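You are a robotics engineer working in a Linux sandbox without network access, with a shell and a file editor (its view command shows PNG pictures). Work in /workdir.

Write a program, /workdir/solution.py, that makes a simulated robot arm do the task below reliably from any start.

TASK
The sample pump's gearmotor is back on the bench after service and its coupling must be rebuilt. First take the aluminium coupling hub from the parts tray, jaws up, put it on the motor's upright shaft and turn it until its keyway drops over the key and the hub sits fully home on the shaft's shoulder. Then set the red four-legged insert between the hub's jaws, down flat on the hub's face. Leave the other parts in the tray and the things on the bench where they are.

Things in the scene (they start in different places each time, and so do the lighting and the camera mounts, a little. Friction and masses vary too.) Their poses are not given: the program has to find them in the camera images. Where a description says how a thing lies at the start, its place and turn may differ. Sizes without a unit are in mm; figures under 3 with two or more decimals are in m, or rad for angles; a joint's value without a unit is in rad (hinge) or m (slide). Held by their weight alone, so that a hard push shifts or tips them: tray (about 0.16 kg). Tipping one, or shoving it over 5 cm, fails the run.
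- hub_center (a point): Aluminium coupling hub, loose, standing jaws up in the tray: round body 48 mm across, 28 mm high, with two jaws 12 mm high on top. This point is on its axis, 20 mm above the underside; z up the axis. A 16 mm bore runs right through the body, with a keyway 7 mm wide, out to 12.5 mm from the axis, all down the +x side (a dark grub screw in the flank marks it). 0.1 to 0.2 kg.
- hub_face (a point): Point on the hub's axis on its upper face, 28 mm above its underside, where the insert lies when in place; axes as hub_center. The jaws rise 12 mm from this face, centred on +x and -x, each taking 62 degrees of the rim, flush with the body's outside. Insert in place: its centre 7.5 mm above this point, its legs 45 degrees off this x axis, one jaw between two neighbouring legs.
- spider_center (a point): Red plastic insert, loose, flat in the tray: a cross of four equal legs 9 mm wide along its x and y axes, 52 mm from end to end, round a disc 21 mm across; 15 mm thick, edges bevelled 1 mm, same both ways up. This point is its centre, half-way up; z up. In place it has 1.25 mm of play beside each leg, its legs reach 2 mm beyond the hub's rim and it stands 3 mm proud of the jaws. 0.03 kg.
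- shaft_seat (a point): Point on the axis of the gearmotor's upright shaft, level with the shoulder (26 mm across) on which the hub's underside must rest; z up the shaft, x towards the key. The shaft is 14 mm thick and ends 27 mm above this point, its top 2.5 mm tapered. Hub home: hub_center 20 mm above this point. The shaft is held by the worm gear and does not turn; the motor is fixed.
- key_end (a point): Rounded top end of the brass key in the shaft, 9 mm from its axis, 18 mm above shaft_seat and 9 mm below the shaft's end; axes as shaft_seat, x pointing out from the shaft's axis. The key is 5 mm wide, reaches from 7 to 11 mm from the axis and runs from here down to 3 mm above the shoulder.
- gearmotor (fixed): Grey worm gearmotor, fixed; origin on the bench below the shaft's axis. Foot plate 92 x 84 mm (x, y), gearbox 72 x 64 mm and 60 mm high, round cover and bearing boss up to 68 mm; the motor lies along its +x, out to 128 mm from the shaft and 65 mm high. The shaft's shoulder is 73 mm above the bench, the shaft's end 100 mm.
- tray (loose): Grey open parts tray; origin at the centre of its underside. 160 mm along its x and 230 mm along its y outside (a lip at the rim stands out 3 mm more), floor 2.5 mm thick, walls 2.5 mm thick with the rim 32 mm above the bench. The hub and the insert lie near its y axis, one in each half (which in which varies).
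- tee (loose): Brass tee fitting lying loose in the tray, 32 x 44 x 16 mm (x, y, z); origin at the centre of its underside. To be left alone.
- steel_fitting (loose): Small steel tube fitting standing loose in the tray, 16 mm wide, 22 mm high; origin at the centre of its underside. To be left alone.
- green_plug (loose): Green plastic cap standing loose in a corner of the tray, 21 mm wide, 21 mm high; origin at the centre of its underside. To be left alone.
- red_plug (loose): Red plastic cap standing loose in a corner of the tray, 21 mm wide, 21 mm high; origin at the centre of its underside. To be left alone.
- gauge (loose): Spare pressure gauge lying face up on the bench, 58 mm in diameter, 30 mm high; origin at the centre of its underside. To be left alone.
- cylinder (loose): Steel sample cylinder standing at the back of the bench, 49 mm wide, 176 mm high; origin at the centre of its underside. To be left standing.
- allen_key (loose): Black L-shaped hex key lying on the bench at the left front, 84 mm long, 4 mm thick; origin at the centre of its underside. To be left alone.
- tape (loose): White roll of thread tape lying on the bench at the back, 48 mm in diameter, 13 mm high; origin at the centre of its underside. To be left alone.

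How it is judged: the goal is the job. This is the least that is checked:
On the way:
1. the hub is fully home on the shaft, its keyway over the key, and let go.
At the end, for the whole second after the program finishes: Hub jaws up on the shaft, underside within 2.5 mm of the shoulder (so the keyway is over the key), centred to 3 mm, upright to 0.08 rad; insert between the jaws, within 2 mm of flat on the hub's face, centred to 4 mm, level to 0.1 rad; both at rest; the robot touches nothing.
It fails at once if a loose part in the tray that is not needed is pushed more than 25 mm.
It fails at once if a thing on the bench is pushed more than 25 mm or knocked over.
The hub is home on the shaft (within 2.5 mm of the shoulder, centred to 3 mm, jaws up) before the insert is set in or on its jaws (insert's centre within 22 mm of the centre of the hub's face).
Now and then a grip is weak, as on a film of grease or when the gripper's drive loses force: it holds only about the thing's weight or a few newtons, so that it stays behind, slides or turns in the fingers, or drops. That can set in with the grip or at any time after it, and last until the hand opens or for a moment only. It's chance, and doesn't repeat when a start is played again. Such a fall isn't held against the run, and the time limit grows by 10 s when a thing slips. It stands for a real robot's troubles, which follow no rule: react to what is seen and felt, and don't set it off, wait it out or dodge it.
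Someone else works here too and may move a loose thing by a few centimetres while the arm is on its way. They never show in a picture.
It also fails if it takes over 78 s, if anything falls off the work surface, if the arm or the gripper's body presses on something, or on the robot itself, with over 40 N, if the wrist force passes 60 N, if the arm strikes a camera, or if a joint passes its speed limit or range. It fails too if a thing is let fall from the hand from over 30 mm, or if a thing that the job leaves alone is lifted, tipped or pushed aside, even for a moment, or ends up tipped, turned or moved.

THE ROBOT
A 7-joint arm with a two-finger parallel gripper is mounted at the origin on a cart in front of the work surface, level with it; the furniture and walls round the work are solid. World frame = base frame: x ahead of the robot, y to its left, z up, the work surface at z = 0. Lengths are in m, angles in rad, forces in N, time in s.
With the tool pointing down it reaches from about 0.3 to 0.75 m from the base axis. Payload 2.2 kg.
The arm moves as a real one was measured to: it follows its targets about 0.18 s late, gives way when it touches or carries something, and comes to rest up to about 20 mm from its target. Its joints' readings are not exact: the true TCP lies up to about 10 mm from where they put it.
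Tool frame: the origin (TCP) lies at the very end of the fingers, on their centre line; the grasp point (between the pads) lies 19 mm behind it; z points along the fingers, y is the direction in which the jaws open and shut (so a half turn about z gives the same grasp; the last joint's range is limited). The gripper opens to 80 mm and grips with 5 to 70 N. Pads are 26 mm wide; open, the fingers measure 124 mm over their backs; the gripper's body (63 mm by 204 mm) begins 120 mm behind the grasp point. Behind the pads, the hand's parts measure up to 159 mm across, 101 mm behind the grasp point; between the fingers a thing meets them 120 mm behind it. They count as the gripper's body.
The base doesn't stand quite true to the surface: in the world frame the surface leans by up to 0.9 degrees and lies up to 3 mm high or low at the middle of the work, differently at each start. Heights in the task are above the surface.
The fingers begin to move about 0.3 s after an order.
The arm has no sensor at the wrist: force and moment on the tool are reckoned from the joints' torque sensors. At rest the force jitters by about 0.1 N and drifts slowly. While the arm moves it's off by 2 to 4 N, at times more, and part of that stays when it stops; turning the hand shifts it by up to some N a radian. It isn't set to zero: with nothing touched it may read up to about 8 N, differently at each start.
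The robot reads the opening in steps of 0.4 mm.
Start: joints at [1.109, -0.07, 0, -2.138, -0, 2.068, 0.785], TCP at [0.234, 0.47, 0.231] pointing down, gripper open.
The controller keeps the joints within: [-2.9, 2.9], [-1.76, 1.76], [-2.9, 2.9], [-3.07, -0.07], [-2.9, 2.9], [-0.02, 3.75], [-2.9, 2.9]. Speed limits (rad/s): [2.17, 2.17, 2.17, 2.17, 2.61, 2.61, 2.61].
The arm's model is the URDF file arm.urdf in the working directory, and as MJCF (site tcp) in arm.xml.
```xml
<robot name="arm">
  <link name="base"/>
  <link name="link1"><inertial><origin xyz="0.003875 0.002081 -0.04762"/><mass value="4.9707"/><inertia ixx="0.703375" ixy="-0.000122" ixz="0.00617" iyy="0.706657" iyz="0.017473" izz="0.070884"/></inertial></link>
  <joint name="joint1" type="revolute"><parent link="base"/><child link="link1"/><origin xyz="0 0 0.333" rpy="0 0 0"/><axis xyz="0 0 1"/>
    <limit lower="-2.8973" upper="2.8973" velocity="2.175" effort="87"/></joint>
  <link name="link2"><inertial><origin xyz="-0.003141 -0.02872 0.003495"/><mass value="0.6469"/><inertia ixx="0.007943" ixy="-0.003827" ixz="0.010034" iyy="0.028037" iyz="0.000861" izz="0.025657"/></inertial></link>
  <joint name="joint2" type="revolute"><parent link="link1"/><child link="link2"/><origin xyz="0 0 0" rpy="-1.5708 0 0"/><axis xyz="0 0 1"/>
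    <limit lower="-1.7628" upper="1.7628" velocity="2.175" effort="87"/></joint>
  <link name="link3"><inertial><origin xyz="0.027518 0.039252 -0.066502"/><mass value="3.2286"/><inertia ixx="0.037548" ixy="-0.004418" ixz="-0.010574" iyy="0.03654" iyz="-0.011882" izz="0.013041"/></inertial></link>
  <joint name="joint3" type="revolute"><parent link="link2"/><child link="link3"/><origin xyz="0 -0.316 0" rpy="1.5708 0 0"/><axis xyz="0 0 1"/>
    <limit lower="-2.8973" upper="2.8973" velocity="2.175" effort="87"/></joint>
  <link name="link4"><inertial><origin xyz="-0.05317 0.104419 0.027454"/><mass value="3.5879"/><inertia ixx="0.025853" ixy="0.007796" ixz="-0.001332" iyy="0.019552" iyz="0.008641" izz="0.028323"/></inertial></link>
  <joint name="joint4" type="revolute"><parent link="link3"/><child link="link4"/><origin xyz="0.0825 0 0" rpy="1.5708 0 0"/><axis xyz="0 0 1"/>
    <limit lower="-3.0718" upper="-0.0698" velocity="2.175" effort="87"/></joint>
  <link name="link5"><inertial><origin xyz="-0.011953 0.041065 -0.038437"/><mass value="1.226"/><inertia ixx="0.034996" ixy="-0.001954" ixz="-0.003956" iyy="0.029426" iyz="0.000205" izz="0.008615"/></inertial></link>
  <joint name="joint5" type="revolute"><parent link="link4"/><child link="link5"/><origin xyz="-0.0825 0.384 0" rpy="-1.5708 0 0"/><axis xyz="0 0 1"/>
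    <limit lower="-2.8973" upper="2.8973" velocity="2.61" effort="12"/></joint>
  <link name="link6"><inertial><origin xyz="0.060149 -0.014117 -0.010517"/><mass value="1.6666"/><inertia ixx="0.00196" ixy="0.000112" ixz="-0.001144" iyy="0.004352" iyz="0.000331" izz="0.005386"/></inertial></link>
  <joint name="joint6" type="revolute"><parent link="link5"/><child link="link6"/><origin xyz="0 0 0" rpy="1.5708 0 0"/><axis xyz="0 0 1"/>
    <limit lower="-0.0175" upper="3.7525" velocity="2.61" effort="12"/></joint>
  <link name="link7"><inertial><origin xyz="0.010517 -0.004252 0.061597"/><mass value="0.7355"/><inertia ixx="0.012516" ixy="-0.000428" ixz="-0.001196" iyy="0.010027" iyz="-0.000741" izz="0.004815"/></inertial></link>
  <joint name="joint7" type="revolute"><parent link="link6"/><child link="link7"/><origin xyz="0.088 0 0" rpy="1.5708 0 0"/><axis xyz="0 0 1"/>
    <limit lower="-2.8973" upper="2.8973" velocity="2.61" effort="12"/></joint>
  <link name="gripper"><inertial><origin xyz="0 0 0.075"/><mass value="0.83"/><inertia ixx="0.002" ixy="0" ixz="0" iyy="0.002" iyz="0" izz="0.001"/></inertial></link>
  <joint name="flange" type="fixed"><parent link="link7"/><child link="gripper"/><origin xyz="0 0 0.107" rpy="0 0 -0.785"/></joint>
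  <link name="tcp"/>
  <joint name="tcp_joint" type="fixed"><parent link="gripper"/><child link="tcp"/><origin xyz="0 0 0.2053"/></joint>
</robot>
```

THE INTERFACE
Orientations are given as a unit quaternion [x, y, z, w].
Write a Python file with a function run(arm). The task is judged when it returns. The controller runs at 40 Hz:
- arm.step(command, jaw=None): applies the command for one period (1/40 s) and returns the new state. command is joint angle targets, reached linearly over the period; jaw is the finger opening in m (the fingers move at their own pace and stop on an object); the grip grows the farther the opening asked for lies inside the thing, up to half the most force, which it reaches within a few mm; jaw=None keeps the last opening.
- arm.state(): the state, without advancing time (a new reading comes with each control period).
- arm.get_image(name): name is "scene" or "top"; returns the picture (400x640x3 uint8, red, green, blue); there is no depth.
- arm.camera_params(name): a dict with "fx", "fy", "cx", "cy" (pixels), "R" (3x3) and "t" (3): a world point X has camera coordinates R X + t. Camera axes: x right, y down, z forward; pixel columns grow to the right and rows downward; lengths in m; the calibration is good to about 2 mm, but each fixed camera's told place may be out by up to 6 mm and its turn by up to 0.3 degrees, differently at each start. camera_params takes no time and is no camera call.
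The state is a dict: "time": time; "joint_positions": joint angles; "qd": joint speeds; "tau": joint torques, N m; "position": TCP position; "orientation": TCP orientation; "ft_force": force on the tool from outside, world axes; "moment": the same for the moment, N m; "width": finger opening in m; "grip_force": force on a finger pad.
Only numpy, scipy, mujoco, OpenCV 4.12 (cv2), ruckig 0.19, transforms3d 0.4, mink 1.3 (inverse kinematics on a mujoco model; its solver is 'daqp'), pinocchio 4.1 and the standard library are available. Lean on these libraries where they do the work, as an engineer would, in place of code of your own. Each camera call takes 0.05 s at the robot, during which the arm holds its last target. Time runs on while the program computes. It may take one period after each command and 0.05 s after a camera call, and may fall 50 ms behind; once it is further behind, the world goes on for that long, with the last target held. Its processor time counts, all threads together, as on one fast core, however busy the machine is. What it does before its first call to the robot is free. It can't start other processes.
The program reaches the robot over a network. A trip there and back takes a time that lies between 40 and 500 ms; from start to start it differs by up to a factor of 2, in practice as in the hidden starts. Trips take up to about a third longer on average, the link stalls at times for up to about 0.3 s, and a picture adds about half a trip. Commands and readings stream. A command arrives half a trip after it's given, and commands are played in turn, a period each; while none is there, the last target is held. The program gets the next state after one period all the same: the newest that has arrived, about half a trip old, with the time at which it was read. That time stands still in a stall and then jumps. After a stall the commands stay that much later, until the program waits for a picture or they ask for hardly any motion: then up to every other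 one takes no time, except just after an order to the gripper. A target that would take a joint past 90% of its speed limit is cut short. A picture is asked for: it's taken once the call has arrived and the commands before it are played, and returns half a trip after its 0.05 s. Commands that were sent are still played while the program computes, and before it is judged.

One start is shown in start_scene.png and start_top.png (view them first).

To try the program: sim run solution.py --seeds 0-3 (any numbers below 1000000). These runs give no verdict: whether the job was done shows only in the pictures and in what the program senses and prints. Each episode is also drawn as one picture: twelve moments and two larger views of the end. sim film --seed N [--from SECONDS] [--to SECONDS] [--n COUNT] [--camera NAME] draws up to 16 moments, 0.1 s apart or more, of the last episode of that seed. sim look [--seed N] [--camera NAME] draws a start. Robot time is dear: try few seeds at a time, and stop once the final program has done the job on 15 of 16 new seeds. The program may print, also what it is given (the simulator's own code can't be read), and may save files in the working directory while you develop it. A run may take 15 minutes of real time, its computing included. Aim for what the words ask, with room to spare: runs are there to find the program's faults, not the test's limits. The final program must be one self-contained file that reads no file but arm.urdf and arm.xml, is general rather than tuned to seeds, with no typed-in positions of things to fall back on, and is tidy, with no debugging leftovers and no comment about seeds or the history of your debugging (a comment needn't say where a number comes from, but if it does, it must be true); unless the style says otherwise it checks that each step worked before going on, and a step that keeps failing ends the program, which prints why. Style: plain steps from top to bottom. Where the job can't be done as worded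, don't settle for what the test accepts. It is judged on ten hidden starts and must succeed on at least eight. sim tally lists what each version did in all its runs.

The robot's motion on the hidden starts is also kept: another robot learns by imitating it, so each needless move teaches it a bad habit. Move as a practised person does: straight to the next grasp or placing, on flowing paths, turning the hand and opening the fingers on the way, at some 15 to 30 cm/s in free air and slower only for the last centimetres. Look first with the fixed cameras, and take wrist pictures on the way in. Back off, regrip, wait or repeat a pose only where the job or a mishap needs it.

View /workdir/start_scene.png

View /workdir/start_top.png

```bash
cd /workdir; ls -la; cat arm.xml; sim --help; nproc; python -V
```

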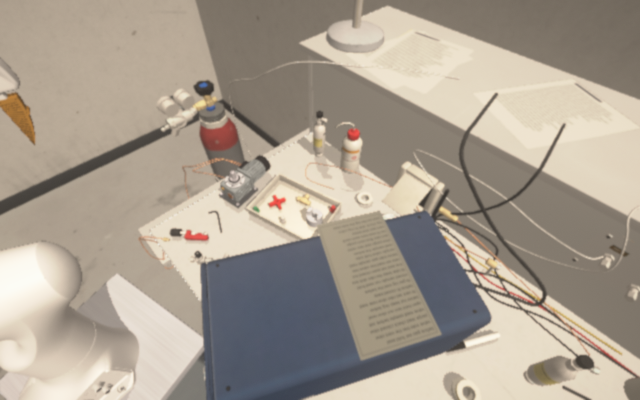

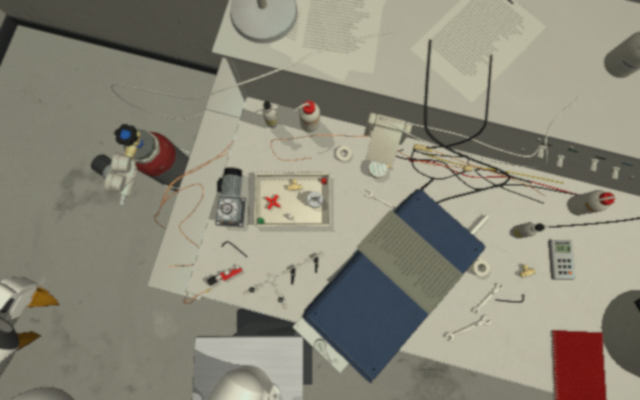

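```text
total 624
drwxr-xr-x  3 agent agent   4096 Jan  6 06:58 .
drwxr-xr-x 23 root  root    4096 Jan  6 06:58 ..
-rw-r--r--  1 agent agent   3568 Jan  1  1970 arm.urdf
-rw-r--r--  1 agent agent   2540 Jan  1  1970 arm.xml
drwxr-xr-x  2 agent agent   4096 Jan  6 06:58 pics
-rw-r--r--  1 agent agent 288463 Jan  1  1970 start_scene.png
-rw-r--r--  1 agent agent 326721 Jan  1  1970 start_top.png
<mujoco model="arm">
  <compiler angle="radian" eulerseq="XYZ"/>
  <worldbody>
    <body name="link1" pos="0 0 0.333" euler="0 0 0">
      <joint name="joint1" axis="0 0 1" range="-2.8973 2.8973" armature="0.0347"/>
      <inertial pos="0.003875 0.002081 -0.04762" mass="4.9707" fullinertia="0.703375 0.706657 0.070884 -0.000122 0.00617 0.017473"/>
      <body name="link2" pos="0 0 0" euler="-1.5708 0 0">
        <joint name="joint2" axis="0 0 1" range="-1.7628 1.7628" armature="0.0878"/>
        <inertial pos="-0.003141 -0.02872 0.003495" mass="0.6469" fullinertia="0.007943 0.028037 0.025657 -0.003827 0.010034 0.000861"/>
        <body name="link3" pos="0 -0.316 0" euler="1.5708 0 0">
          <joint name="joint3" axis="0 0 1" range="-2.8973 2.8973" armature="0.0958"/>
          <inertial pos="0.027518 0.039252 -0.066502" mass="3.2286" fullinertia="0.037548 0.03654 0.013041 -0.004418 -0.010574 -0.011882"/>
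          <body name="link4" pos="0.0825 0 0" euler="1.5708 0 0">
            <joint name="joint4" axis="0 0 1" range="-3.0718 -0.0698" armature="0.032"/>
            <inertial pos="-0.05317 0.104419 0.027454" mass="3.5879" fullinertia="0.025853 0.019552 0.028323 0.007796 -0.001332 0.008641"/>
            <body name="link5" pos="-0.0825 0.384 0" euler="-1.5708 0 0">
              <joint name="joint5" axis="0 0 1" range="-2.8973 2.8973" armature="0.0621"/>
              <inertial pos="-0.011953 0.041065 -0.038437" mass="1.226" fullinertia="0.034996 0.029426 0.008615 -0.001954 -0.003956 0.000205"/>
              <body name="link6" pos="0 0 0" euler="1.5708 0 0">
                <joint name="joint6" axis="0 0 1" range="-0.0175 3.7525" armature="0.0664"/>
                <inertial pos="0.060149 -0.014117 -0.010517" mass="1.6666" fullinertia="0.00196 0.004352 0.005386 0.000112 -0.001144 0.000331"/>
                <body name="link7" pos="0.088 0 0" euler="1.5708 0 0">
                  <joint name="joint7" axis="0 0 1" range="-2.8973 2.8973" armature="0.021"/>
                  <inertial pos="0.010517 -0.004252 0.061597" mass="0.7355" fullinertia="0.012516 0.010027 0.004815 -0.000428 -0.001196 -0.000741"/>
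                  <body name="gripper" pos="0 0 0.107" euler="0 0 -0.785">
                    <inertial pos="0 0 0.075" mass="0.83" diaginertia="0.002 0.002 0.001"/>
                    <site name="tcp" pos="0 0 0.2053"/>
                  </body>
                </body>
              </body>
            </body>
          </body>
        </body>
      </body>
    </body>
  </worldbody>
</mujoco>usage: sim [-h] {run,look,film,tally} ...

positional arguments:
  {run,look,film,tally}

options:
  -h, --help            show this help message and exit
4
Python 3.13.15
```

```bash
cd /workdir; for c in run look film tally; do sim $c --help; done; ls pics; python -c "
import cv2
for n,(x,y) in dict(scene=(280,200),top=(275,200)).items():
    im=cv2.imread(f'start_{n}.png'); c=im[y-50:y+50,x-80:x+80]
    cv2.imwrite(f'/tmp/{n}.png',cv2.resize(c,None,fx=8,fy=8,interpolation=cv2.INTER_CUBIC))
"; pip list 2>/dev/null
```

View /tmp/scene.png

View /tmp/top.png

```text
usage: sim run [-h] [--seeds SEEDS] [--film] program

positional arguments:
  program

options:
  -h, --help     show this help message and exit
  --seeds SEEDS
  --film
usage: sim look [-h] [--seed SEED] [--camera CAMERA]

options:
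  -h, --help       show this help message and exit
  --seed SEED
  --camera CAMERA
usage: sim film [-h] [--seed SEED] [--from START] [--to STOP] [--n N]
                [--camera CAMERA]

options:
  -h, --help       show this help message and exit
  --seed SEED
  --from START
  --to STOP
  --n N
  --camera CAMERA
usage: sim tally [-h] [program]

positional arguments:
  program

options:
  -h, --help  show this help message and exit
```

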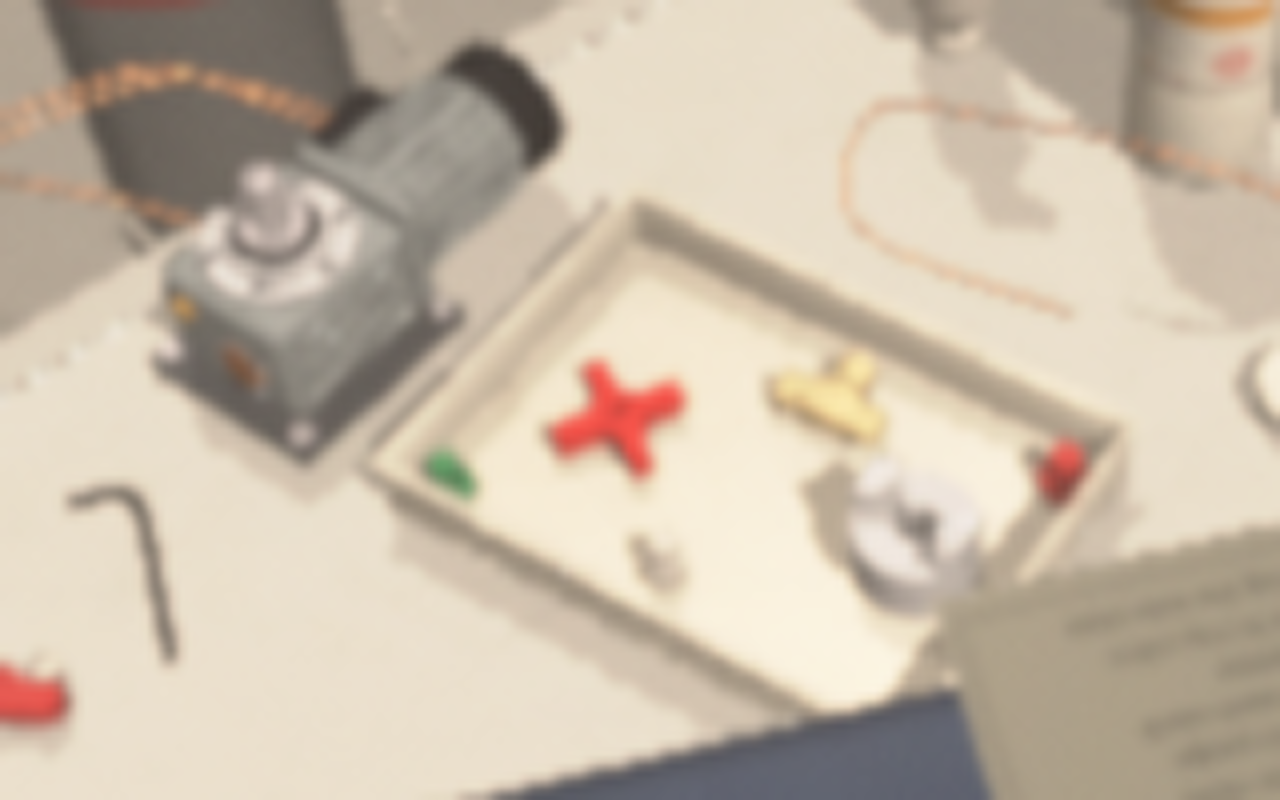

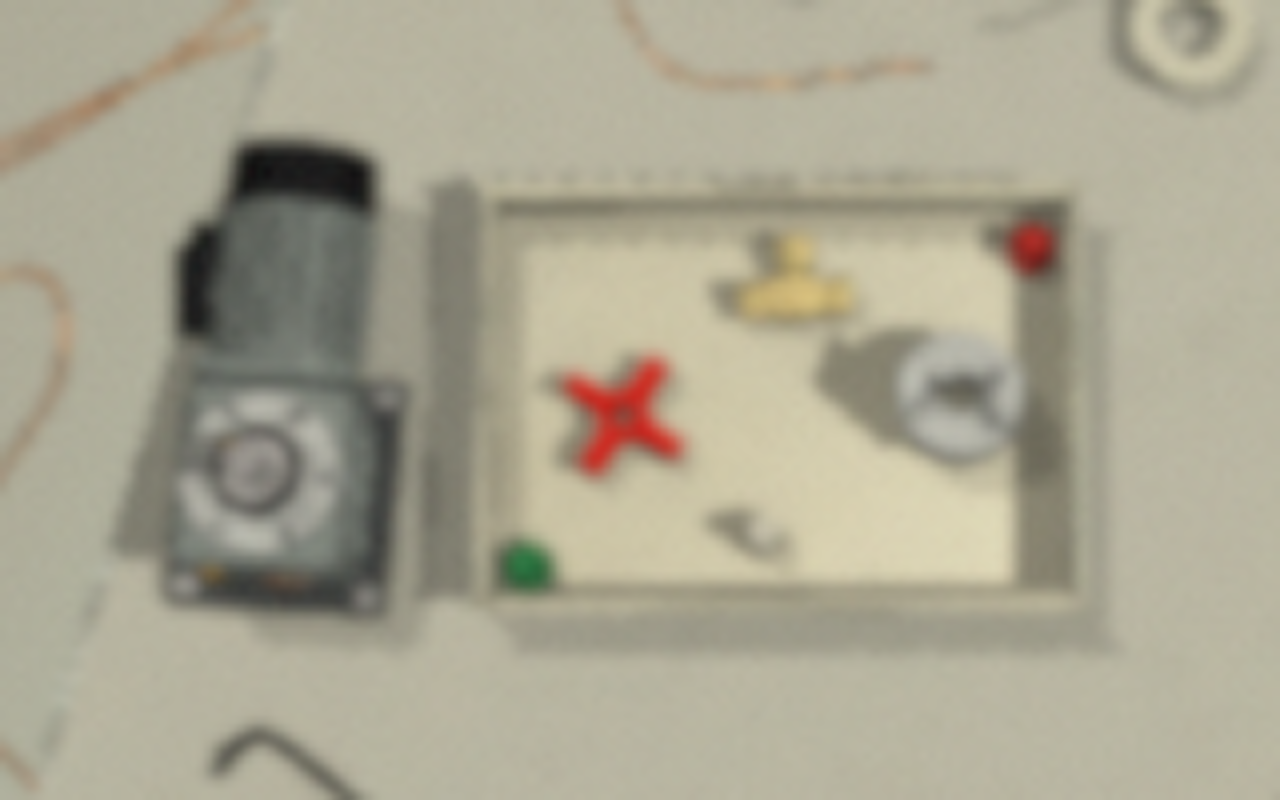

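```bash
cd /workdir; time sim look --seed 1; sim look --seed 1 --camera top; sim look --seed 1 --camera foo; ls -la pics; python -c "
import cv2,glob
for f in glob.glob('pics/*'): print(f,cv2.imread(f).shape)"
```

```text
picture: /workdir/pics/look_1.png
picture: /workdir/pics/look_2.png
total 612
drwxr-xr-x 2 agent agent   4096 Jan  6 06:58 .
drwxr-xr-x 3 agent agent   4096 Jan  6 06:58 ..
-rw-r--r-- 1 agent agent 287025 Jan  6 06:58 look_1.png
-rw-r--r-- 1 agent agent 326124 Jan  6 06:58 look_2.png
pics/look_1.png (400, 640, 3)
pics/look_2.png (400, 640, 3)

real	0m3.942s
user	0m0.016s
sys	0m0.012s
refused: cameras: scene, top
```

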